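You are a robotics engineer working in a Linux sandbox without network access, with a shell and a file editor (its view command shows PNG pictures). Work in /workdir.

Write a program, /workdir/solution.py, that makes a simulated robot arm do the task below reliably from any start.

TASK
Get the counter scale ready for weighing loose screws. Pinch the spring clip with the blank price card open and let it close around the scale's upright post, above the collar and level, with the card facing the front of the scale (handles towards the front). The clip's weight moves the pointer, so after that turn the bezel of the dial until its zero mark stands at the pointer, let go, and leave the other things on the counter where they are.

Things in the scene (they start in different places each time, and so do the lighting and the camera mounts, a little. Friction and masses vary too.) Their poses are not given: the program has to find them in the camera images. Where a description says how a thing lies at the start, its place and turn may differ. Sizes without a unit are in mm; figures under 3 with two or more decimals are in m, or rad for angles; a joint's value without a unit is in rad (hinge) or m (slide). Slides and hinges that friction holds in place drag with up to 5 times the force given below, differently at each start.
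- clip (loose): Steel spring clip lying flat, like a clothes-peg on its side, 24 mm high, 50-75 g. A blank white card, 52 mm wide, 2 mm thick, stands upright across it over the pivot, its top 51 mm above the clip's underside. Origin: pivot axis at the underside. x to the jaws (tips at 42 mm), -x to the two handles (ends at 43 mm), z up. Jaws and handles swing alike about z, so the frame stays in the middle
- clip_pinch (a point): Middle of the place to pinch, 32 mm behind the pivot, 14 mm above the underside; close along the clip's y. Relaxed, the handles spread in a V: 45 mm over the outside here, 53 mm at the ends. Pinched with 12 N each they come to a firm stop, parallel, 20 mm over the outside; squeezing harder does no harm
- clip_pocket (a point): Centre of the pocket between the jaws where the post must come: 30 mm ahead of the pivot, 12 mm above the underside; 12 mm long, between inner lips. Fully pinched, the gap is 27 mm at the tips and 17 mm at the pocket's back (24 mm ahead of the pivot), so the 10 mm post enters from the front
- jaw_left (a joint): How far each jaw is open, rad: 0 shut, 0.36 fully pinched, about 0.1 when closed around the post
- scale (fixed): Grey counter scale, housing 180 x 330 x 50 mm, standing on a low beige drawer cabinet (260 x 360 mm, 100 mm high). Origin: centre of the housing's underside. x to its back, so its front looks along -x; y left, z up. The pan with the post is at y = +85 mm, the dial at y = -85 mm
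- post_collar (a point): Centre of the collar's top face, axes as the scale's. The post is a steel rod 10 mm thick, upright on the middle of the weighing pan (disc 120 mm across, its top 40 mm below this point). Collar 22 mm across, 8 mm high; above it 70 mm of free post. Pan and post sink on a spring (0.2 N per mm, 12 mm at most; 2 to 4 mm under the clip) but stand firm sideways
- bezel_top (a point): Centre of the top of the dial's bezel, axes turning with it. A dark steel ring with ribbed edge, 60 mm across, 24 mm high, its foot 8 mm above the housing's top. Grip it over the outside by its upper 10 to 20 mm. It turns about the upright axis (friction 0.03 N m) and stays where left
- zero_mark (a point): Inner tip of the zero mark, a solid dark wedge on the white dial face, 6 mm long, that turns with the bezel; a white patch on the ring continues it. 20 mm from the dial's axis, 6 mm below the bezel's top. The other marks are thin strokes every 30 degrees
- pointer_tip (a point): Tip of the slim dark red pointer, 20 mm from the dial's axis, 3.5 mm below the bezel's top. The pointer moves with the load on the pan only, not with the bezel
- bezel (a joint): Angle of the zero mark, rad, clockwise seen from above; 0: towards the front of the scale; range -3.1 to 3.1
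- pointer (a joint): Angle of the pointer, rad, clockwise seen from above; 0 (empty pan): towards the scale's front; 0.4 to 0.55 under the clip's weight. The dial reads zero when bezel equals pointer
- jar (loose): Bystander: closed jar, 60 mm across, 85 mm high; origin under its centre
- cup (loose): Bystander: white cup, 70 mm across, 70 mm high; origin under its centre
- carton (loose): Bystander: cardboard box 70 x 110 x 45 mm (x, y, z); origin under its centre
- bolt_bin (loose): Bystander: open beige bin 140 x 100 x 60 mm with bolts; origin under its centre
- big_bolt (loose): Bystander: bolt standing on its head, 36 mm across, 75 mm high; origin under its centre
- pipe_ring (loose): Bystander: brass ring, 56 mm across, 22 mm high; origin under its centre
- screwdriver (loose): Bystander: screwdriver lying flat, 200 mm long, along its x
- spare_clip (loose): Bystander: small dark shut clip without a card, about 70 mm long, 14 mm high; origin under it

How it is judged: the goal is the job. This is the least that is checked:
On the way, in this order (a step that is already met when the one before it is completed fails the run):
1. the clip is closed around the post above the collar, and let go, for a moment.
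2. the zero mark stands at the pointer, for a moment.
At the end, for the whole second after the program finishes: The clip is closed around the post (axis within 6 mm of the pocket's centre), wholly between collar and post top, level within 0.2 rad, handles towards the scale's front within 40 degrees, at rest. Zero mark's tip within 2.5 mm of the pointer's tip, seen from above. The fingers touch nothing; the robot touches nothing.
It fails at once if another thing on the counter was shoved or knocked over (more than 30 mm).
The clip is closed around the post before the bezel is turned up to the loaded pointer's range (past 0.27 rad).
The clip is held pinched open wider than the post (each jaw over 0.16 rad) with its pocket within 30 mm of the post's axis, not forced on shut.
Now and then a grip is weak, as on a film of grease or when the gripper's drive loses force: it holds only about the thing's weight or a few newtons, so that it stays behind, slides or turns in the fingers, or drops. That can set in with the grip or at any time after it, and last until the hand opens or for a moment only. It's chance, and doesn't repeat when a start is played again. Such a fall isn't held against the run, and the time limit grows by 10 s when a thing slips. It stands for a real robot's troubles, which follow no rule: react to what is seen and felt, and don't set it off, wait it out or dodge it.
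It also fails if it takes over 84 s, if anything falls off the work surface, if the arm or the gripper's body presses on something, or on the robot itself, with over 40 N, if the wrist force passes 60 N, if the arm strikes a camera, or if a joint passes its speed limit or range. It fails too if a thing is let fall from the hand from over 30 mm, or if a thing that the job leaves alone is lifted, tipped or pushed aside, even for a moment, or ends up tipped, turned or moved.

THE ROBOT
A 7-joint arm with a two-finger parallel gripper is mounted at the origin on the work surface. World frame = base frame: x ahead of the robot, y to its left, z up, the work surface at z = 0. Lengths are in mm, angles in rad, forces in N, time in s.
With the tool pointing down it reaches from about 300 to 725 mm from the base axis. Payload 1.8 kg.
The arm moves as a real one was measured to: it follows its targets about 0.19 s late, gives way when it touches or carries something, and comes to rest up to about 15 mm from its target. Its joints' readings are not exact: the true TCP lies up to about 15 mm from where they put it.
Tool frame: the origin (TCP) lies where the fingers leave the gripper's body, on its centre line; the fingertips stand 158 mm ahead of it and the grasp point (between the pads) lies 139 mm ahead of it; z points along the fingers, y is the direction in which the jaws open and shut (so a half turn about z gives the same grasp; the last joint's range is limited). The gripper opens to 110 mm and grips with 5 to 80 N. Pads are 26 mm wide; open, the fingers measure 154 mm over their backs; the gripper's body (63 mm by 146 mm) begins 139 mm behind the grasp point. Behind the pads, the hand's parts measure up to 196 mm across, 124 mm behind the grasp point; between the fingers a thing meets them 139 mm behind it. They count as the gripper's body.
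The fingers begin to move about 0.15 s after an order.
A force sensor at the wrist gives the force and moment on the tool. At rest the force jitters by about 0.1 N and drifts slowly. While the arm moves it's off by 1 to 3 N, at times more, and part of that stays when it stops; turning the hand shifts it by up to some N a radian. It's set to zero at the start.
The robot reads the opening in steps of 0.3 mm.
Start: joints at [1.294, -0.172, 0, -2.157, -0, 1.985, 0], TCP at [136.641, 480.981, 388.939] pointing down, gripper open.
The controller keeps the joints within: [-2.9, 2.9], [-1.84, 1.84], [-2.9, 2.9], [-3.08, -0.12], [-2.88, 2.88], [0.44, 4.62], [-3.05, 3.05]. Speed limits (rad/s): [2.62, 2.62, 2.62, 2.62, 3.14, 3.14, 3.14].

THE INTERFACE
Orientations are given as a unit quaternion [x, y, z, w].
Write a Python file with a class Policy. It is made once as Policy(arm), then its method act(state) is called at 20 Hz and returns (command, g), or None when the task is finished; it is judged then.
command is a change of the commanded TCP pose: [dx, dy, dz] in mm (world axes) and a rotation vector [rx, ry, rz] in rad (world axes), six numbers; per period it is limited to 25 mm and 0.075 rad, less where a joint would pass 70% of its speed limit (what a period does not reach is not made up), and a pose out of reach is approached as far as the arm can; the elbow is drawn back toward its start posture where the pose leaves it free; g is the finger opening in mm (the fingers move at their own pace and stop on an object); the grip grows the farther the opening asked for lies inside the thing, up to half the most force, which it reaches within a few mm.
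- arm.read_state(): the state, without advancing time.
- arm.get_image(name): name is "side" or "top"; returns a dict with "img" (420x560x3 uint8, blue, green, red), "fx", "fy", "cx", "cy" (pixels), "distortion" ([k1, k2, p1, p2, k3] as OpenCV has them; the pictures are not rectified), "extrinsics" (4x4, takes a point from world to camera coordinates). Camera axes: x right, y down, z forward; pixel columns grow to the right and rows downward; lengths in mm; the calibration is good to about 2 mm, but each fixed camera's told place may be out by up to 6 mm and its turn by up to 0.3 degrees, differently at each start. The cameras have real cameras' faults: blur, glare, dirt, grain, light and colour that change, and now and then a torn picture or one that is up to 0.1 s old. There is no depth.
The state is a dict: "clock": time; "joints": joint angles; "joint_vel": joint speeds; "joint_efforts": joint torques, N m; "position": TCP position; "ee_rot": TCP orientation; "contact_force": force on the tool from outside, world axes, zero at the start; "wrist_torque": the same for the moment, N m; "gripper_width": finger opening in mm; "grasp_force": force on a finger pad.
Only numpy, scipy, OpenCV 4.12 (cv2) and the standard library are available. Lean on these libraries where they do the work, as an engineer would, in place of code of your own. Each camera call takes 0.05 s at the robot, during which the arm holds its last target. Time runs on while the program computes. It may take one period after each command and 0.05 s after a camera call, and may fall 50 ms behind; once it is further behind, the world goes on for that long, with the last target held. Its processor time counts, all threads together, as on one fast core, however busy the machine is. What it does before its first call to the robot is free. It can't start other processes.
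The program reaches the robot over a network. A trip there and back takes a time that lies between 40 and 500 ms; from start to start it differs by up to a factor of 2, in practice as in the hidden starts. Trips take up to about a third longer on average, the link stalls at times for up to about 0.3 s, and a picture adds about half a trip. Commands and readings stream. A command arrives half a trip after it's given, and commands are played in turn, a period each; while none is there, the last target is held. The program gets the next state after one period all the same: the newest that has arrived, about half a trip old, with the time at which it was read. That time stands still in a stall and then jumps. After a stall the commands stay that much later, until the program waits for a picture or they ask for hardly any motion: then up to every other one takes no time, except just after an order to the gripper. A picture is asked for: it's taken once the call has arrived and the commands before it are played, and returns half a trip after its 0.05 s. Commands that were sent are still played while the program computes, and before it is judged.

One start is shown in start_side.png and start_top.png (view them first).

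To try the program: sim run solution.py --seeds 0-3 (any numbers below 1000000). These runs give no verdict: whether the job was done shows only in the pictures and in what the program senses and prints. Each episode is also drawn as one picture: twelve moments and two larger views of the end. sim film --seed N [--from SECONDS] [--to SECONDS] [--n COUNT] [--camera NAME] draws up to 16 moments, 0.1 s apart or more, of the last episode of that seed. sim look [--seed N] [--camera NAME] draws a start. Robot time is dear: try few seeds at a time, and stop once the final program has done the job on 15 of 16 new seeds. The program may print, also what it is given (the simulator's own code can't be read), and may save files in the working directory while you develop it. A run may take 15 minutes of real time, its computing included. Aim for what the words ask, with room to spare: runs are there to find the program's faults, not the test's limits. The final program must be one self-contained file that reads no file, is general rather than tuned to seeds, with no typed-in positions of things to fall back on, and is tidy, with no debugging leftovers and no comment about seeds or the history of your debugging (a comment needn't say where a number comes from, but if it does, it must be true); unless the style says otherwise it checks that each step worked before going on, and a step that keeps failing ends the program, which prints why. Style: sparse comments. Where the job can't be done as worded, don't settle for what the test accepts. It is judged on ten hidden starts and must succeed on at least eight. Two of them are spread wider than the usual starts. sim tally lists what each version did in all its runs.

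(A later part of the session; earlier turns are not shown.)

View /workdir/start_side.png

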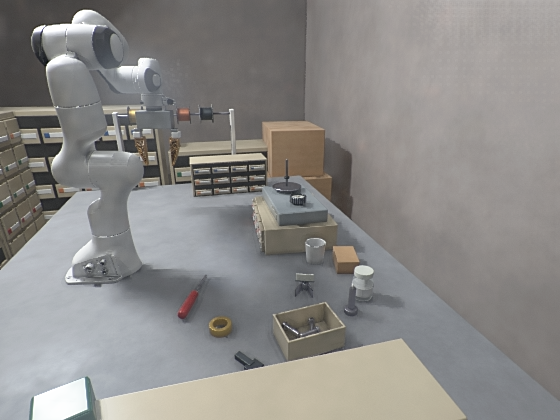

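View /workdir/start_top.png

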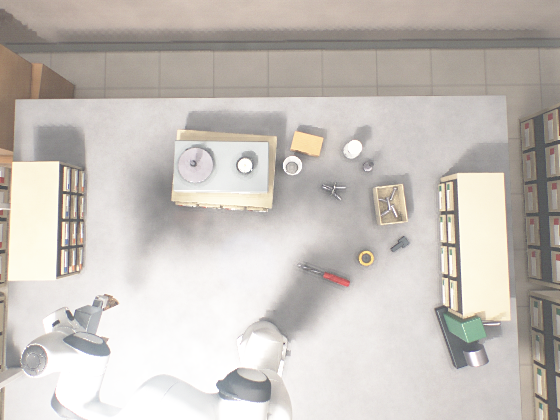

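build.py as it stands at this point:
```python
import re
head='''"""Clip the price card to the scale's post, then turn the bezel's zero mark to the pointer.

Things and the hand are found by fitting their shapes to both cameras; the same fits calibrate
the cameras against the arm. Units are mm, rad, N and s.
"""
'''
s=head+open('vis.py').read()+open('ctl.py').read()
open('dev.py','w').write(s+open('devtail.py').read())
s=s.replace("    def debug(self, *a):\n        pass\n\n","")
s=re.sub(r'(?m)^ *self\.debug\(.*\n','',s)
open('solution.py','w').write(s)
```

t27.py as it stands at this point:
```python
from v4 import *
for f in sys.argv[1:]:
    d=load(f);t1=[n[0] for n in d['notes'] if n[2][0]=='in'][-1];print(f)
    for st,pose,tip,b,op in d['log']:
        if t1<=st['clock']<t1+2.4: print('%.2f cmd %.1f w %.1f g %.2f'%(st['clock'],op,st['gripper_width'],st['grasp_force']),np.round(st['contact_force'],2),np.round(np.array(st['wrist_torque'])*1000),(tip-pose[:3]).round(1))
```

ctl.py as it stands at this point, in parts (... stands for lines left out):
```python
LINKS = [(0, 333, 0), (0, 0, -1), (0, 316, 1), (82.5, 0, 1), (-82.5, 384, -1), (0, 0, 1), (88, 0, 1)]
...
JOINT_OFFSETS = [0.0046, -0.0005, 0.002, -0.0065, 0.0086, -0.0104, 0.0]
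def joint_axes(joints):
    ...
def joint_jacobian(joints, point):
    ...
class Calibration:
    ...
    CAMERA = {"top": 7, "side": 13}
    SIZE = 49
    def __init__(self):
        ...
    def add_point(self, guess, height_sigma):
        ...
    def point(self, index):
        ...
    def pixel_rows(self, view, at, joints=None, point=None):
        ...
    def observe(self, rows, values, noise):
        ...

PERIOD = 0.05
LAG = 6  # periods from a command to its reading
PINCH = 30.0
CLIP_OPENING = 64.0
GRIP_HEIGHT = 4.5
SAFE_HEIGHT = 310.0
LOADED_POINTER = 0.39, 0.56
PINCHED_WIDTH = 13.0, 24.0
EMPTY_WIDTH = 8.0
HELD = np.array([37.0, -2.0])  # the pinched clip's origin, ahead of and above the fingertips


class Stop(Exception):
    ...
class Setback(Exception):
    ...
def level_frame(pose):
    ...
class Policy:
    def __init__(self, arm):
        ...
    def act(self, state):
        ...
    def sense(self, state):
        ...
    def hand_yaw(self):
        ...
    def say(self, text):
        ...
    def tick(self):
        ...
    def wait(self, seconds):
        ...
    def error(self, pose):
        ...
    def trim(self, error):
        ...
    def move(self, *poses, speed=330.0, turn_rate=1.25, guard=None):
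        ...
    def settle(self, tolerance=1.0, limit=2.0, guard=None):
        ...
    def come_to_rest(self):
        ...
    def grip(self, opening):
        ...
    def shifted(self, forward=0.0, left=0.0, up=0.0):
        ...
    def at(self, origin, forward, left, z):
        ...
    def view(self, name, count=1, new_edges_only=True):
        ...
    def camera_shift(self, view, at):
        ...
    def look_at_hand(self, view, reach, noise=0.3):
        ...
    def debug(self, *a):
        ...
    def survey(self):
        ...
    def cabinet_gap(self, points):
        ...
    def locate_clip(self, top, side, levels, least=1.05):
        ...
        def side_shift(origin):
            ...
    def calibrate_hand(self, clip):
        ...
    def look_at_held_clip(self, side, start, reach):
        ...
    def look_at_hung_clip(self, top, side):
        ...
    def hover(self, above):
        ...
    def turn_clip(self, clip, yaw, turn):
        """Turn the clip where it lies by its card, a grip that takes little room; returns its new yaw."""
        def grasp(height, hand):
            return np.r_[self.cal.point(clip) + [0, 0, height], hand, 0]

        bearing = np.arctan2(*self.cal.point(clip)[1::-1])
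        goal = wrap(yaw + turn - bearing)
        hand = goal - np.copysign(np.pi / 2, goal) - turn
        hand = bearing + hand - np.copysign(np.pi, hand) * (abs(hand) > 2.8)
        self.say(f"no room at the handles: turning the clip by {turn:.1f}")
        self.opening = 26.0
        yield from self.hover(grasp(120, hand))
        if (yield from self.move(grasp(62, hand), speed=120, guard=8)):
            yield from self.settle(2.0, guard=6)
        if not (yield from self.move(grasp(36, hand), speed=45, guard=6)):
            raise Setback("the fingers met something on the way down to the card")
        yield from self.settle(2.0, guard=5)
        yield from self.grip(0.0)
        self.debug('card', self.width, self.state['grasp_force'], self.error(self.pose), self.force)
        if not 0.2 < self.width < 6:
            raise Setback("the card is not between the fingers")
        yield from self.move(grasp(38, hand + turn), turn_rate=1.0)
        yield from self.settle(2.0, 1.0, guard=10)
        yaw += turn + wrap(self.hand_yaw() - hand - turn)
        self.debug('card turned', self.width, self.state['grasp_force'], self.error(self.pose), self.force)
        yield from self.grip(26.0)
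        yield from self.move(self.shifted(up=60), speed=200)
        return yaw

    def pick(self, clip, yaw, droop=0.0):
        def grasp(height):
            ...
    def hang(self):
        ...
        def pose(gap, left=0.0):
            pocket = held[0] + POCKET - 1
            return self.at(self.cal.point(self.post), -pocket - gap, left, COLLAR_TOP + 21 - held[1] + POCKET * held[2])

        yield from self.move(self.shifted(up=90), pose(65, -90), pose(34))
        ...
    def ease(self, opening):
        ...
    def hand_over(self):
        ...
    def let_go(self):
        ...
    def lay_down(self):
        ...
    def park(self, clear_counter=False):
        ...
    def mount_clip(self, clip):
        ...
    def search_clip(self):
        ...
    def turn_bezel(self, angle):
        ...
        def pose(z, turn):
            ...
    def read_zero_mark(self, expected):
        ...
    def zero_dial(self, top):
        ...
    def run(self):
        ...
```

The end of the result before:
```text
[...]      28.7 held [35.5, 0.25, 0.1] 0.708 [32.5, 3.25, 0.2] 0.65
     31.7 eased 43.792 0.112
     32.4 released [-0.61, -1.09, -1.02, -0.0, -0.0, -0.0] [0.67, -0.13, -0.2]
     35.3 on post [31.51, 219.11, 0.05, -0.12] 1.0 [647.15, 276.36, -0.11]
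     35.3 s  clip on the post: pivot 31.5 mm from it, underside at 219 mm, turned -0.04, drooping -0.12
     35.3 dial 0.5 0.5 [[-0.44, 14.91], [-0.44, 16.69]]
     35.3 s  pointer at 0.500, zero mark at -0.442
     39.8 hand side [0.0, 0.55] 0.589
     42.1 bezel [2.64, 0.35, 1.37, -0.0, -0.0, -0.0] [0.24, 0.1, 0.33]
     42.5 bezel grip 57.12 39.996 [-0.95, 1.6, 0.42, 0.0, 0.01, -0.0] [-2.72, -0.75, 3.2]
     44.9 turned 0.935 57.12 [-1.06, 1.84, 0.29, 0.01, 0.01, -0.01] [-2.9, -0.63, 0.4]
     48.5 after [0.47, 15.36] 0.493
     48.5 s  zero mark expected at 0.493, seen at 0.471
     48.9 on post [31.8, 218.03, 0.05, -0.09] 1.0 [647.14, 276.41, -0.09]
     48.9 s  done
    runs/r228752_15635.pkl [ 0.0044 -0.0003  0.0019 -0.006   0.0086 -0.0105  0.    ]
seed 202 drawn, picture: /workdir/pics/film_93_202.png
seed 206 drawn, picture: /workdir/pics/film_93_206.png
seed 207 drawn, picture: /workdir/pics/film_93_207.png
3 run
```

```bash
cd /workdir && python3 - <<'E'
c=open('ctl.py').read()
c=c.replace('''        self.opening = 26.0
        yield from self.hover(grasp(120, hand))
        if (yield from self.move(grasp(62, hand), speed=120, guard=8)):
            yield from self.settle(2.0, guard=6)
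        if not (yield from self.move(grasp(36, hand), speed=45, guard=6)):
''','''        self.opening = 30.0
        yield from self.hover(grasp(120, hand))
        if not (yield from self.move(grasp(38, hand), speed=65, guard=7)):
''').replace("yield from self.settle(2.0, guard=5)\n        yield from self.grip(0.0)","yield from self.settle(2.5, 1.5, guard=5)\n        yield from self.grip(0.0)")
c=c.replace('''        yield from self.move(grasp(38, hand + turn), turn_rate=1.0)
        yield from self.settle(2.0, 1.0, guard=10)
''','''        off_centre = (self.cal.point(clip) - self.tip) @ self.rot[:, 0]
        yield from self.move(grasp(39, hand + turn), turn_rate=1.0)
        yield from self.settle(2.5, 1.0, guard=10)
        self.cal.points[clip][:2] += (self.tip + off_centre * self.rot[:, 0] - self.cal.point(clip))[:2]
''').replace("yield from self.grip(26.0)","yield from self.grip(30.0)")
c=c.replace('''            pocket = held[0] + POCKET - 1
            return self.at(self.cal.point(self.post), -pocket - gap, left, COLLAR_TOP + 21 - held[1] + POCKET * held[2])
''','''            pocket = held[0] + POCKET - 1
            z = COLLAR_TOP + 23 - held[1] + POCKET * held[2]
            return self.at(self.cal.point(self.post), -pocket - gap, left, z) - [0, 0, 0, 0, SAG]
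''')
c=c.replace('''LOADED_POINTER =''','''SAG = 0.04  # the clip tips about this far, handles down, as the post takes its weight
LOADED_POINTER =''')
open('ctl.py','w').write(c)
E
python3 build.py; cat fault.py; tail -22 f_side.py
cat > exp3.py <<'E'

Rec0=Policy
class Policy(Rec0):
    n=0
    def hand_over(s):
        s.n+=1
        if s.n==1:
            yield from s.move(s.pose+[0,0,-16,0,.24]); yield from s.settle(2)
            yield from s.ease(46.5)
        else: yield from Rec0.hand_over(s)
E
cat dev.py exp3.py > e3.py; sim run e3.py --seeds 202;  sim run dev.py --seeds 3,4 | grep -vE "hand (top|side)"
```

```text

Dev=Policy
class Policy(Dev):
    t0=None; done=False
    def act(s,st):
        r=Dev.act(s,st)
        if r is None: return r
        if s.t0 is None and (TRIG): s.t0=s.now; print('FAULT at',round(s.now,1),s.tip.round())
        if s.t0 is not None and not s.done:
            if s.now-s.t0>DUR or s.opening>62: s.done=True
            else: return r[0],OPEN
        return r
        f=s.arm.get_image(n); s.frames.append((n,f,s.arm.read_state())); return f
    def read_state(s): return s.arm.read_state()
Base=Policy
class Policy(Base):
    def __init__(s, arm):
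        Base.__init__(s, Rec(arm)); s.log=[]; s.notes=[]
    def debug(s,*a):
        s.notes.append((s.now,len(s.arm.frames),a,s.tip,s.rot,s.cal.x.copy()))
        print('%5.1f'%s.now,*[x if isinstance(x,str) else np.round(np.array(x,float),3 if np.size(x)<2 else 2).tolist() for x in a])
    def act(s,st):
        try: r=Base.act(s,st)
        except Exception: print(traceback.format_exc()); r=None
        s.log.append((st,s.pose,s.tip,s.bias.copy(),s.opening))
        if r is None:
            k='runs/r%d_%d.pkl'%(time.time()%1e6,os.getpid())
            pickle.dump(dict(frames=s.arm.frames,log=s.log,notes=s.notes,dial=getattr(s,'dial_seen',0),post=getattr(s,'post_seen',0),yaw=getattr(s,'yaw',0)),open(k,'wb')); print(k, s.cal.x[:7].round(4))
        return r
    def hang(s):
        if not hasattr(s,'once'): s.once=1; s.cal.points[s.post]=s.cal.points[s.post]+[0,12,0]; undo=True
        try: yield from Base.hang(s)
        finally:
            if s.once==1: s.once=2; s.cal.points[s.post]=s.cal.points[s.post]-[0,12,0]
seed 202: ran (78.08 s, 3.98 s of it while the program computed)
  peaks (forces smoothed over 0.04 s; joint_speed as a share of its limit): {'wrist_N': 5.88, 'joint_speed': 0.42}
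  printed:
      0.9 s  scale at [656. 189.], yaw 0.09
      0.9 clip [584.96, -305.68, 0.0] 5.494 1.844 0.832
      0.9 s  clip at [ 585. -306.    0.], yaw -0.79
      4.8 hand top [0.3, -1.0] 0.618
      5.0 hand side [0.15, 0.0] 0.75
      8.5 hand top [0.0, -0.3] 0.636
      8.7 hand side [-0.15, 0.4] 0.678
     11.5 hand side [-0.4, -0.3] 0.728
     14.7 above [-0.86, 0.42, 0.85, 0.0, 0.0, 0.0]
     17.2 down [0.79, -0.36, -0.61, 0.0, -0.0, -0.0] [0.75, -0.77, -0.05]
     17.7 grip 16.32 39.931 [0.39, -0.66, 0.19]
     20.6 hand side [-0.15, -0.45] 0.621
     20.6 held [34.75, 1.75, 0.1] 0.672 [33.25, 4.0, 0.2] 0.524
     25.4 hand side [0.0, -0.15] 0.453
     25.4 held [36.25, 0.25, 0.05] 0.562 [31.75, 3.25, 0.2] 0.525
     25.4 pre [-0.4, 0.7, -1.01, 0.01, 0.0, 0.01] [0.46, -0.04, -0.66]
     27.7 in [0.37, -1.06, 0.11, -0.0, -0.0, -0.0] [0.46, 0.13, -0.79]
     27.8 held [33.25, 1.0, 0.1] 0.688 [31.75, 3.25, 0.2] 0.627
     31.7 eased 46.512 0.0
     32.1 released [-1.29, 0.15, -1.22, -0.0, 0.01, 0.0] [0.64, -0.14, -0.19]
     35.1 on post [30.83, 221.25, 0.1, -0.22] 1.0 [646.71, 276.21, -0.05]
     35.1 s  clip on the post: pivot 30.8 mm from it, underside at 221 mm, turned 0.01, drooping -0.22
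     38.2 hand side [-0.4, -0.15] 0.661
     40.5 above [-0.66, -0.25, 0.51, -0.0, -0.0, 0.0]
     43.1 down [0.86, 0.26, 0.68, -0.0, 0.0, -0.0] [0.63, -0.34, -0.11]
     43.6 grip 16.592 39.728 [0.56, -0.21, -0.73]
     48.1 hand side [0.0, 0.4] 0.611
     48.1 held [33.25, -1.25, 0.1] 0.561 [30.25, 2.5, 0.2] 0.487
     52.7 hand side [0.0, 0.3] 0.481
     52.7 held [31.0, -2.0, 0.1] 0.658 [30.25, 0.25, 0.2] 0.567
     52.7 pre [-1.16, 0.51, 1.01, 0.01, 0.0, 0.0] [0.51, -0.18, -0.89]
     55.5 in [0.34, -0.27, 0.07, -0.0, -0.0, -0.0] [0.54, -0.01, -0.84]
     55.7 held [31.0, -2.0, 0.1] 0.686 [30.25, 0.25, 0.2] 0.602
     58.6 eased 43.248 0.125
     59.3 released [-1.64, -0.64, -0.79, -0.0, 0.0, 0.0] [0.7, -0.09, -0.2]
     62.1 on post [31.53, 222.79, 0.07, -0.13] 1.0 [646.87, 276.28, -0.07]
     62.1 s  clip on the post: pivot 31.5 mm from it, underside at 223 mm, turned -0.02, drooping -0.13
     62.1 dial 0.497 0.497 [[-0.44, 14.61], [-0.44, 16.69]]
     62.1 s  pointer at 0.497, zero mark at -0.442
     66.7 hand side [0.15, 0.55] 0.597
     68.9 bezel [2.88, 0.36, 2.47, -0.0, -0.0, -0.0] [0.51, 0.27, -0.28]
     69.5 bezel grip 57.12 40.036 [-0.35, 1.99, 2.38, 0.0, 0.0, -0.0] [-2.63, -0.77, 3.61]
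     72.0 turned 0.931 57.12 [-0.31, 1.58, 2.25, 0.01, 0.01, -0.01] [-2.03, 0.1, 0.25]
     75.7 after [0.48, 15.28] 0.489
     75.7 s  zero mark expected at 0.489, seen at 0.479
     76.1 on post [31.27, 222.82, 0.06, -0.14] 1.0 [646.83, 276.27, -0.06]
     76.1 s  done
    runs/r228908_21229.pkl [ 0.0044 -0.0004  0.0018 -0.0063  0.0087 -0.0108  0.    ]
seed 202 drawn, picture: /workdir/pics/film_94_202.png
1 run
seed 3: ran (51.66 s, 3.44 s of it while the program computed)
  peaks (forces smoothed over 0.04 s; joint_speed as a share of its limit): {'wrist_N': 3.49, 'joint_speed': 0.54}
  printed:
      1.0 s  scale at [555. 262.], yaw -0.02
      1.0 clip [594.87, -374.0, 0.0] 4.02 1.356 0.642
      1.0 s  clip at [ 595. -374.    0.], yaw -2.26
     14.9 above [-0.81, 0.2, -0.23, 0.0, 0.0, -0.0]
     17.7 down [0.71, -0.46, -0.97, 0.0, 0.0, -0.0] [-0.41, -0.29, -0.04]
     18.2 grip 16.32 39.932 [-0.71, -0.41, 0.14]
     22.3 held [37.75, -1.25, 0.05] 0.608 [33.25, 4.0, 0.2] 0.397
     26.9 held [38.5, -2.0, 0.0] 0.261 [34.75, -2.0, 0.2] 0.167
     26.9 pre [-0.73, 1.18, 0.12, 0.01, 0.0, 0.0] [0.39, -0.52, -0.86]
     29.2 in [0.12, -0.8, -0.02, 0.0, -0.0, -0.0] [0.09, -0.66, -0.91]
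     29.4 held [36.25, -2.75, 0.1] 0.265 [40.75, 0.25, 0.2] 0.206
     32.6 eased 44.336 0.125
     33.2 released [-0.61, -1.51, -0.76, -0.0, -0.0, -0.0] [0.11, -0.56, -0.15]
     36.1 on post [30.72, 220.65, -0.07, -0.02] 1.0 [555.65, 352.38, 0.16]
     36.1 s  clip on the post: pivot 30.7 mm from it, underside at 221 mm, turned -0.04, drooping -0.02
     36.1 dial 0.445 0.445 [[-0.55, 8.5], [-0.55, 8.7]]
     36.1 s  pointer at 0.445, zero mark at -0.547
     43.0 bezel [1.23, 1.05, 1.39, 0.0, 0.0, -0.01] [-0.08, -0.47, -0.06]
     43.5 bezel grip 57.12 39.997 [-0.92, 0.52, 0.89, 0.0, 0.0, -0.0] [-0.71, -0.6, 0.48]
     45.6 turned 0.985 57.12 [-0.88, -0.55, 0.89, 0.0, 0.0, -0.01] [-0.37, 0.28, -0.19]
     49.1 after [0.46, 11.36] 0.438
     49.1 s  zero mark expected at 0.438, seen at 0.459
     49.6 on post [30.83, 220.69, -0.07, -0.03] 1.0 [555.51, 352.27, 0.17]
     49.6 s  done
    runs/r228984_23593.pkl [ 0.0044  0.0005  0.0017 -0.0065  0.0087 -0.0106  0.    ]
seed 4: ran (48.73 s, 2.74 s of it while the program computed)
  peaks (forces smoothed over 0.04 s; joint_speed as a share of its limit): {'wrist_N': 6.99, 'joint_speed': 0.61}
  printed:
      1.0 s  scale at [524. 281.], yaw -0.17
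      1.0 clip [587.75, -158.49, 0.0] 0.937 1.751 0.757
      1.0 s  clip at [ 588. -158.    0.], yaw 0.94
     13.5 above [-0.07, -0.02, -0.39, -0.0, -0.0, -0.0]
     15.2 down [0.15, 0.03, -0.17, 0.0, 0.0, 0.0] [-0.02, 0.15, 0.07]
     15.8 grip 16.592 39.852 [-0.09, 0.55, 1.17]
     19.2 held [37.0, 1.0, 0.05] 0.713 [32.5, 3.25, 0.2] 0.45
     23.6 held [34.0, 2.5, 0.0] 0.362 [35.5, 0.25, 0.2] 0.182
     23.6 pre [-0.23, 0.65, -0.35, 0.0, 0.0, 0.01] [0.15, 1.35, -0.59]
     26.4 in [-0.22, -0.93, 0.21, 0.0, -0.0, -0.0] [0.24, 1.48, -0.73]
     26.7 held [36.25, 2.5, 0.05] 0.227 [34.0, -0.5, 0.2] 0.143
     29.0 eased 40.8 0.127
     29.6 released [-1.16, -0.82, -0.28, 0.0, -0.0, 0.0] [0.08, 1.63, 0.09]
     32.6 on post [32.29, 216.55, -0.25, -0.09] 1.0 [541.49, 366.31, 0.16]
     32.6 s  clip on the post: pivot 32.3 mm from it, underside at 217 mm, turned -0.08, drooping -0.09
     32.6 dial 0.484 0.492 [[-0.53, 10.92], [-0.54, 10.91]]
     32.6 s  pointer at 0.484, zero mark at -0.534
     39.0 bezel [3.31, 0.31, -2.4, -0.01, 0.0, -0.0] [-0.12, 1.07, -0.05]
     39.6 bezel grip 57.12 39.995 [1.45, 2.2, 3.19, -0.0, 0.0, -0.0] [-1.99, 0.29, 1.46]
     42.7 turned 1.022 57.12 [1.06, -0.75, 3.18, -0.0, 0.0, 0.0] [1.14, 2.69, -0.01]
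     46.5 after [0.47, 14.01] 0.487
     46.5 s  zero mark expected at 0.487, seen at 0.469
     47.0 on post [32.15, 217.06, -0.16, -0.08] 1.0 [541.54, 366.33, 0.15]
     47.0 s  done
    runs/r228983_23592.pkl [ 0.0042  0.0004  0.0019 -0.0071  0.0086 -0.0104  0.    ]
seed 3 drawn, picture: /workdir/pics/film_96_3.png
seed 4 drawn, picture: /workdir/pics/film_96_4.png
2 run
```

```bash
cd /workdir && sed -i 's/t1<=st\[.clock.\]<t1+2.4/t1<=st["clock"]<t1+3.4 and 24<st["gripper_width"]<46/' t27.py && python3 t27.py runs/r228983_23592.pkl runs/r228908_21229.pkl runs/r228984_23593.pkl | cut -c1-100
```

```text
runs/r228983_23592.pkl
27.53 cmd 35.8 w 25.6 g 7.53 [-0.03  1.74 -0.48] [ 63. -86. -25.] [ 0.7  0.3 -0.3]
27.57 cmd 37.4 w 26.9 g 7.11 [ 0.12  1.66 -0.52] [ 61. -91. -26.] [ 0.7  0.3 -0.4]
27.61 cmd 38.0 w 27.7 g 6.81 [-0.14  1.8  -0.61] [  65. -100.  -23.] [ 0.7  0.3 -0.4]
27.68 cmd 38.1 w 30.2 g 6.31 [ 0.24  1.59 -0.43] [ 70. -99. -21.] [ 0.7  0.3 -0.4]
27.73 cmd 38.3 w 31.8 g 5.97 [ 0.13  1.8  -0.42] [  72. -100.  -15.] [ 0.7  0.3 -0.4]
27.77 cmd 38.4 w 33.2 g 5.69 [ 0.09  1.67 -0.55] [  67. -103.  -18.] [ 0.7  0.3 -0.4]
27.82 cmd 38.6 w 34.5 g 5.40 [ 0.15  1.59 -0.25] [  78. -102.  -20.] [ 0.7  0.3 -0.4]
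27.88 cmd 38.7 w 36.2 g 4.91 [ 0.43  2.17 -0.35] [ 235. -215.    8.] [ 0.7  0.4 -0.4]
27.92 cmd 38.9 w 37.3 g 4.70 [ 0.48  2.35 -0.42] [ 285. -207.   11.] [ 0.6  0.5 -0.3]
27.96 cmd 39.0 w 37.8 g 4.63 [ 0.28  2.26 -0.37] [ 275. -189.   13.] [ 0.5  0.8 -0.2]
28.03 cmd 39.2 w 38.4 g 3.92 [ 0.4   1.9  -0.51] [ 170. -254.    2.] [ 0.4  1.  -0.1]
28.08 cmd 39.3 w 38.4 g 3.44 [ 0.22  1.83 -0.57] [ 181. -188.    1.] [ 0.4  1.  -0.1]
28.12 cmd 39.5 w 38.6 g 3.08 [ 0.38  2.03 -0.48] [ 196. -168.    6.] [ 0.5  1.  -0.1]
28.17 cmd 39.6 w 38.6 g 2.77 [ 0.29  1.97 -0.6 ] [ 195. -182.    1.] [ 0.5  0.9 -0.1]
28.23 cmd 39.8 w 38.9 g 2.41 [ 0.17  1.9  -0.42] [ 188. -181.    1.] [ 0.5  0.9 -0.1]
28.28 cmd 39.9 w 38.9 g 2.10 [ 0.16  1.79 -0.39] [ 177. -174.   -3.] [ 0.5  0.9 -0.1]
28.30 cmd 40.1 w 39.2 g 2.00 [ 0.24  1.65 -0.5 ] [ 175. -176.    4.] [ 0.5  0.9 -0.1]
28.32 cmd 40.2 w 39.2 g 1.91 [ 0.33  1.64 -0.52] [ 171. -170.    1.] [ 0.5  0.9 -0.2]
28.43 cmd 40.4 w 39.4 g 1.45 [ 0.38  1.81 -0.19] [ 159. -164.   -5.] [ 0.6  0.8 -0.2]
28.48 cmd 40.5 w 39.7 g 1.24 [ 0.31  1.68 -0.37] [ 152. -165.   -6.] [ 0.6  0.8 -0.2]
28.52 cmd 40.7 w 39.7 g 1.08 [ 0.23  1.66 -0.39] [ 127. -152.   -6.] [ 0.6  0.8 -0.2]
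28.57 cmd 40.8 w 39.7 g 1.00 [ 0.15  1.78 -0.31] [ 136. -161.   -9.] [ 0.6  0.7 -0.2]
28.63 cmd 41.0 w 40.0 g 0.90 [ 0.25  1.79 -0.35] [ 128. -147.  -10.] [ 0.7  0.7 -0.2]
28.68 cmd 41.1 w 40.0 g 0.80 [ 0.26  1.63 -0.16] [ 120. -146.   -5.] [ 0.7  0.7 -0.2]
28.72 cmd 41.3 w 40.0 g 0.69 [ 0.07  1.44 -0.22] [ 113. -133.  -11.] [ 0.7  0.7 -0.2]
28.76 cmd 41.4 w 40.3 g 0.59 [ 0.36  1.76 -0.4 ] [ 106. -142.   -8.] [ 0.7  0.6 -0.2]
28.82 cmd 41.6 w 40.5 g 0.41 [ 0.19  1.64 -0.31] [  90. -127.  -17.] [ 0.8  0.6 -0.2]
28.87 cmd 41.7 w 40.5 g 0.33 [ 0.17  1.49 -0.09] [  86. -132.  -10.] [ 0.8  0.6 -0.2]
28.93 cmd 41.9 w 40.8 g 0.20 [ 0.06  1.65 -0.02] [  71. -122.  -17.] [ 0.8  0.5 -0.2]
28.98 cmd 64.0 w 40.8 g 0.13 [-0.06  1.45 -0.21] [  73. -110.  -19.] [ 0.9  0.5 -0.2]
29.01 cmd 64.0 w 40.8 g 0.10 [ 0.12  1.6  -0.11] [  72. -101.  -19.] [ 0.9  0.5 -0.2]
29.07 cmd 64.0 w 41.1 g 0.04 [ 0.14  1.55 -0.09] [  57. -109.  -18.] [ 0.9  0.5 -0.2]
29.12 cmd 64.0 w 41.3 g 2.71 [ 3.98  1.87 -0.82] [  -85. -1369.   -13.] [ 1.   0.5 -0.1]
29.16 cmd 64.0 w 41.3 g 3.29 [ 1.84  1.78 -0.23] [  38. -653.   -9.] [1.3 0.2 0. ]
29.23 cmd 64.0 w 41.6 g 3.48 [ 0.65  1.43 -0.47] [ 106. -299.    2.] [ 1.9 -0.2  0.2]
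29.27 cmd 64.0 w 41.9 g 3.21 [ 0.56  1.64 -0.38] [ 111. -250.    6.] [ 2.  -0.3  0.3]
29.33 cmd 64.0 w 44.9 g 0.02 [ 0.5   1.4  -0.13] [  64. -180.  -15.] [ 2.  -0.2  0.3]
runs/r228908_21229.pkl
56.43 cmd 37.4 w 25.3 g 7.88 [ 0.41 -0.24 -0.82] [ 31. -75.   4.] [0.5 0.1 0.1]
56.47 cmd 38.0 w 26.7 g 7.43 [ 0.37 -0.09 -0.8 ] [ 27. -78.   4.] [0.6 0.1 0.1]
56.53 cmd 38.1 w 28.6 g 6.87 [ 0.54 -0.1  -0.79] [ 37. -81.  11.] [0.6 0.1 0.1]
56.58 cmd 38.3 w 30.2 g 6.46 [ 0.45 -0.19 -0.79] [ 31. -77.   7.] [0.5 0.1 0.1]
56.63 cmd 38.4 w 31.8 g 6.08 [ 0.52 -0.15 -0.77] [ 29. -82.   6.] [0.5 0.1 0.1]
56.67 cmd 38.6 w 33.2 g 5.76 [ 0.53 -0.16 -0.76] [ 31. -75.   2.] [0.5 0.1 0.1]
56.73 cmd 38.7 w 34.8 g 5.41 [ 0.42  0.03 -0.71] [ 37. -80.  -4.] [0.5 0.1 0.1]
56.78 cmd 38.9 w 36.4 g 5.01 [ 0.42 -0.19 -0.76] [ 26. -79.  -1.] [0.5 0.1 0.1]
56.83 cmd 39.0 w 37.5 g 4.71 [ 0.72 -0.13 -0.97] [ -61. -144.  -11.] [0.6 0.1 0.1]
56.88 cmd 39.2 w 38.1 g 4.60 [ 0.6  -0.42 -0.74] [ -74. -142.   -9.] [ 0.7 -0.1  0.1]
56.93 cmd 39.3 w 38.4 g 4.43 [ 0.5  -0.23 -0.87] [ -20. -140.   -2.] [ 0.8 -0.3  0.1]
56.97 cmd 39.5 w 38.4 g 4.31 [ 0.65 -0.17 -0.81] [  16. -168.    5.] [ 0.9 -0.4  0.2]
57.02 cmd 39.6 w 38.6 g 4.17 [ 0.88 -0.19 -0.8 ] [  21. -195.    4.] [ 1.  -0.4  0.2]
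57.08 cmd 39.8 w 38.6 g 4.05 [ 0.97 -0.17 -0.83] [  14. -214.   -1.] [ 1.  -0.4  0.3]
57.12 cmd 39.9 w 38.9 g 3.96 [ 1.04  0.06 -0.75] [   3. -249.   -2.] [ 1.1 -0.4  0.3]
57.18 cmd 40.1 w 39.2 g 3.89 [ 1.04  0.06 -0.88] [   6. -262.    1.] [ 1.2 -0.4  0.3]
57.23 cmd 40.2 w 39.2 g 3.85 [ 0.88  0.07 -0.9 ] [  18. -283.    2.] [ 1.3 -0.4  0.3]
57.27 cmd 40.4 w 39.4 g 3.81 [ 1.06 -0.04 -0.76] [  17. -297.    4.] [ 1.4 -0.4  0.4]
57.33 cmd 40.5 w 39.4 g 3.78 [ 1.23  0.06 -1.  ] [  27. -309.    4.] [ 1.5 -0.4  0.3]
57.38 cmd 40.7 w 39.7 g 3.73 [ 1.18 -0.11 -1.02] [  28. -326.    3.] [ 1.6 -0.4  0.4]
57.42 cmd 40.8 w 39.7 g 3.68 [ 1.2  -0.23 -1.03] [  33. -342.   -1.] [ 1.7 -0.4  0.4]
57.48 cmd 41.0 w 40.0 g 3.63 [ 1.27 -0.1  -0.89] [  38. -338.    1.] [ 1.8 -0.4  0.4]
57.53 cmd 41.1 w 40.0 g 3.53 [ 1.15  0.02 -0.94] [  37. -345.    5.] [ 1.8 -0.4  0.4]
57.58 cmd 41.3 w 40.3 g 3.42 [ 1.09  0.12 -1.  ] [  39. -348.   -1.] [ 1.9 -0.4  0.4]
57.63 cmd 41.4 w 40.3 g 3.32 [ 1.25 -0.02 -1.11] [  40. -370.   -2.] [ 1.9 -0.4  0.4]
57.68 cmd 41.6 w 40.5 g 3.18 [ 1.22 -0.07 -0.92] [  40. -368.    1.] [ 2.  -0.4  0.4]
57.72 cmd 41.7 w 40.5 g 2.98 [ 1.29 -0.15 -1.  ] [  42. -346.   -1.] [ 2.  -0.5  0.4]
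57.77 cmd 41.9 w 40.8 g 2.67 [ 1.03 -0.35 -0.72] [  46. -342.    1.] [ 2.  -0.4  0.4]
57.83 cmd 42.0 w 41.1 g 2.41 [ 1.    0.12 -0.95] [  46. -346.    0.] [ 2.  -0.4  0.3]
57.84 cmd 42.2 w 41.1 g 2.36 [ 1.26 -0.03 -0.99] [  42. -354.   -1.] [ 2.  -0.4  0.3]
57.93 cmd 42.3 w 41.3 g 1.91 [ 1.17 -0.22 -1.14] [  44. -344.    4.] [ 2.  -0.4  0.3]
57.98 cmd 42.5 w 41.3 g 1.71 [ 1.04 -0.05 -0.92] [  45. -351.    2.] [ 1.9 -0.4  0.3]
58.03 cmd 42.6 w 41.6 g 1.49 [ 1.28  0.07 -0.83] [  52. -340.    0.] [ 1.9 -0.3  0.3]
58.08 cmd 42.8 w 41.6 g 1.30 [ 1.    0.1  -0.89] [  53. -339.    4.] [ 1.9 -0.3  0.3]
58.13 cmd 42.9 w 41.9 g 1.13 [ 1.27 -0.04 -0.97] [  44. -341.    2.] [ 1.9 -0.3  0.3]
58.18 cmd 43.1 w 41.9 g 0.97 [ 1.06 -0.11 -0.88] [  47. -331.   -1.] [ 1.9 -0.3  0.3]
58.23 cmd 43.2 w 42.2 g 0.84 [ 1.07 -0.11 -0.91] [  43. -332.    5.] [ 1.9 -0.3  0.3]
58.27 cmd 43.4 w 42.2 g 0.72 [ 1.05 -0.1  -0.8 ] [  40. -318.   -6.] [ 1.9 -0.3  0.3]
58.33 cmd 43.5 w 42.4 g 0.60 [ 0.94  0.05 -0.78] [  42. -314.    6.] [ 1.9 -0.3  0.3]
58.38 cmd 43.7 w 42.4 g 0.49 [ 0.89 -0.17 -0.67] [  33. -300.    8.] [ 1.9 -0.2  0.3]
58.43 cmd 43.8 w 42.7 g 0.38 [ 0.86 -0.18 -0.81] [  21. -250.    4.] [ 1.9 -0.2  0.4]
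58.48 cmd 44.0 w 43.0 g 0.30 [ 0.86 -0.11 -0.77] [  23. -212.    3.] [ 1.9 -0.2  0.3]
58.53 cmd 44.1 w 43.0 g 0.24 [ 0.58 -0.19 -0.52] [  20. -160.    6.] [ 1.9 -0.1  0.3]
58.58 cmd 44.3 w 43.2 g 0.19 [ 0.44 -0.09 -0.69] [  15. -121.   -2.] [1.8 0.  0.3]
58.62 cmd 64.0 w 43.2 g 0.13 [ 0.38 -0.09 -0.29] [  30. -107.    4.] [1.7 0.2 0.3]
58.68 cmd 64.0 w 43.5 g 0.00 [ 0.26 -0.17 -0.17] [ 29. -76.   7.] [1.6 0.3 0.4]
58.73 cmd 64.0 w 43.5 g 0.00 [ 0.57 -0.08 -0.22] [ 36. -82.   3.] [1.6 0.5 0.5]
58.78 cmd 64.0 w 43.8 g 0.00 [ 0.86 -0.02 -0.21] [ 38. -83.  -4.] [1.6 0.6 0.5]
58.83 cmd 64.0 w 43.8 g 0.00 [ 0.57 -0.   -0.34] [ 37. -87.   4.] [1.6 0.6 0.6]
58.88 cmd 64.0 w 44.1 g 0.00 [ 0.59  0.04 -0.48] [ 29. -84.   8.] [1.6 0.7 0.7]
runs/r228984_23593.pkl
30.05 cmd 35.5 w 24.8 g 7.60 [ 0.05 -0.64 -0.71] [ 23. -84.  -2.] [ 0.   1.  -0.1]
30.08 cmd 37.1 w 25.6 g 7.29 [ 0.04 -0.34 -0.8 ] [ 15. -90.  -7.] [ 0.   1.1 -0.1]
30.15 cmd 38.0 w 27.7 g 6.69 [-0.08 -0.57 -0.68] [-53. -84. -18.] [ 0.   1.1 -0.1]
30.20 cmd 38.1 w 29.4 g 6.23 [ 0.07 -1.09 -0.65] [-144. -159.  -27.] [ 0.   0.9 -0.2]
30.25 cmd 38.3 w 31.0 g 5.85 [ 0.14 -0.98 -0.56] [-195. -187.  -37.] [ 0.1  0.6 -0.2]
30.30 cmd 38.4 w 32.6 g 5.50 [ 0.17 -1.34 -0.68] [-222. -194.  -41.] [ 0.3  0.3 -0.2]
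30.36 cmd 38.6 w 34.5 g 5.14 [ 0.36 -1.55 -0.49] [-230. -202.  -37.] [ 0.6 -0.2 -0.2]
30.40 cmd 38.7 w 35.9 g 4.82 [ 0.47 -1.51 -0.44] [-255. -261.  -41.] [ 0.8 -0.5 -0.2]
30.45 cmd 38.9 w 37.0 g 4.58 [ 0.79 -1.66 -0.72] [-278. -259.  -47.] [ 1.1 -0.8 -0.2]
30.51 cmd 39.0 w 37.8 g 4.49 [ 0.45 -1.36 -0.89] [-255. -234.  -42.] [ 1.3 -1.1 -0.2]
30.55 cmd 39.2 w 38.1 g 4.47 [ 0.59 -1.61 -0.89] [-247. -222.  -48.] [ 1.4 -1.2 -0.2]
30.60 cmd 39.3 w 38.4 g 4.42 [ 0.34 -1.44 -0.6 ] [-247. -220.  -42.] [ 1.4 -1.3 -0.2]
30.66 cmd 39.5 w 38.6 g 4.34 [ 0.4  -1.47 -0.58] [-263. -254.  -47.] [ 1.5 -1.3 -0.2]
30.70 cmd 39.6 w 38.6 g 4.30 [ 0.58 -1.32 -0.68] [-276. -265.  -47.] [ 1.5 -1.3 -0.2]
30.75 cmd 39.8 w 38.9 g 4.26 [ 0.62 -1.36 -0.72] [-281. -257.  -50.] [ 1.5 -1.3 -0.2]
30.80 cmd 39.9 w 38.9 g 4.23 [ 0.49 -1.24 -0.78] [-279. -243.  -53.] [ 1.5 -1.3 -0.2]
30.85 cmd 40.1 w 39.2 g 4.21 [ 0.45 -1.5  -0.78] [-285. -247.  -43.] [ 1.6 -1.4 -0.2]
30.89 cmd 40.2 w 39.2 g 4.18 [ 0.71 -1.38 -0.68] [-286. -246.  -49.] [ 1.6 -1.4 -0.2]
30.94 cmd 40.4 w 39.4 g 4.16 [ 0.37 -1.37 -0.62] [-284. -244.  -42.] [ 1.6 -1.5 -0.2]
30.99 cmd 40.5 w 39.7 g 4.13 [ 0.39 -1.33 -0.59] [-276. -243.  -49.] [ 1.6 -1.5 -0.2]
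31.05 cmd 40.7 w 39.7 g 4.09 [ 0.57 -1.39 -0.61] [-280. -248.  -48.] [ 1.7 -1.6 -0.2]
31.09 cmd 40.8 w 40.0 g 4.06 [ 0.53 -1.35 -0.69] [-278. -257.  -46.] [ 1.7 -1.6 -0.2]
31.15 cmd 41.0 w 40.0 g 4.03 [ 0.61 -1.35 -0.67] [-280. -242.  -46.] [ 1.7 -1.6 -0.2]
31.20 cmd 41.1 w 40.3 g 3.99 [ 0.62 -1.2  -0.61] [-283. -265.  -45.] [ 1.8 -1.7 -0.2]
31.25 cmd 41.3 w 40.3 g 3.96 [ 0.4  -1.29 -0.66] [-281. -253.  -48.] [ 1.8 -1.7 -0.2]
31.30 cmd 41.4 w 40.5 g 3.94 [ 0.58 -1.36 -0.54] [-288. -252.  -50.] [ 1.8 -1.8 -0.2]
31.36 cmd 41.6 w 40.8 g 3.89 [ 0.66 -1.33 -1.06] [-286. -272.  -52.] [ 1.9 -1.8 -0.2]
31.40 cmd 41.7 w 40.8 g 3.86 [ 0.54 -1.28 -0.59] [-297. -275.  -52.] [ 1.9 -1.8 -0.2]
31.45 cmd 41.9 w 41.1 g 3.83 [ 0.77 -1.56 -0.74] [-290. -278.  -50.] [ 1.9 -1.9 -0.2]
31.50 cmd 42.0 w 41.1 g 3.77 [ 0.6  -1.25 -0.58] [-294. -273.  -45.] [ 2.  -1.9 -0.2]
31.55 cmd 42.2 w 41.3 g 3.67 [ 0.74 -1.17 -0.74] [-289. -285.  -49.] [ 2.  -1.9 -0.2]
31.60 cmd 42.3 w 41.3 g 3.55 [ 0.61 -1.37 -0.61] [-285. -305.  -48.] [ 2.  -1.9 -0.2]
31.65 cmd 42.5 w 41.6 g 3.43 [ 0.59 -1.24 -0.63] [-277. -322.  -52.] [ 2.  -1.9 -0.2]
31.69 cmd 42.6 w 41.6 g 3.33 [ 0.65 -1.27 -0.52] [-270. -331.  -45.] [ 2.1 -1.9 -0.2]
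31.74 cmd 42.8 w 41.9 g 3.18 [ 0.95 -1.32 -0.66] [-265. -347.  -49.] [ 2.1 -2.  -0.1]
31.80 cmd 42.9 w 41.9 g 3.00 [ 0.86 -1.3  -0.84] [-253. -364.  -46.] [ 2.2 -2.  -0.1]
31.85 cmd 43.1 w 42.2 g 2.70 [ 0.78 -1.28 -0.94] [-245. -339.  -47.] [ 2.2 -1.9 -0.1]
31.90 cmd 43.2 w 42.2 g 2.39 [ 0.82 -1.18 -0.84] [-232. -360.  -41.] [ 2.2 -1.9 -0. ]
31.95 cmd 43.4 w 42.4 g 2.11 [ 1.05 -1.22 -0.67] [-219. -370.  -35.] [ 2.2 -1.9 -0. ]
32.01 cmd 43.5 w 42.7 g 1.84 [ 0.81 -1.04 -0.87] [-192. -373.  -35.] [ 2.2 -1.8  0. ]
32.05 cmd 43.7 w 42.7 g 1.64 [ 0.82 -1.02 -0.85] [-166. -344.  -26.] [ 2.1 -1.7  0. ]
32.10 cmd 43.8 w 43.0 g 1.44 [ 0.61 -1.18 -0.84] [-144. -349.  -20.] [ 2.1 -1.5  0.1]
32.15 cmd 44.0 w 43.0 g 1.26 [ 0.58 -0.92 -0.79] [-120. -354.  -26.] [ 2.  -1.4  0.1]
32.20 cmd 44.1 w 43.2 g 1.09 [ 0.62 -0.87 -0.93] [-100. -346.  -21.] [ 1.9 -1.2  0.1]
32.26 cmd 44.3 w 43.2 g 0.90 [ 0.85 -0.87 -0.91] [ -79. -342.  -12.] [ 1.8 -0.9  0.2]
32.30 cmd 44.4 w 43.5 g 0.77 [ 0.7  -0.71 -0.61] [ -53. -328.  -14.] [ 1.7 -0.8  0.3]
32.35 cmd 44.6 w 43.5 g 0.63 [ 0.55 -0.81 -0.86] [ -33. -327.   -6.] [ 1.6 -0.5  0.3]
32.40 cmd 44.7 w 43.8 g 0.51 [ 0.48 -0.89 -0.76] [ -26. -307.  -10.] [ 1.5 -0.3  0.3]
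32.45 cmd 44.9 w 43.8 g 0.39 [ 0.54 -0.92 -0.7 ] [ -16. -268.   -7.] [ 1.4 -0.1  0.4]
32.50 cmd 45.0 w 44.1 g 0.29 [ 0.33 -0.91 -0.8 ] [ -12. -213.   -4.] [1.3 0.1 0.4]
32.55 cmd 45.2 w 44.1 g 0.20 [ 0.04 -0.88 -0.82] [  -7. -157.   -4.] [1.1 0.3 0.4]
```

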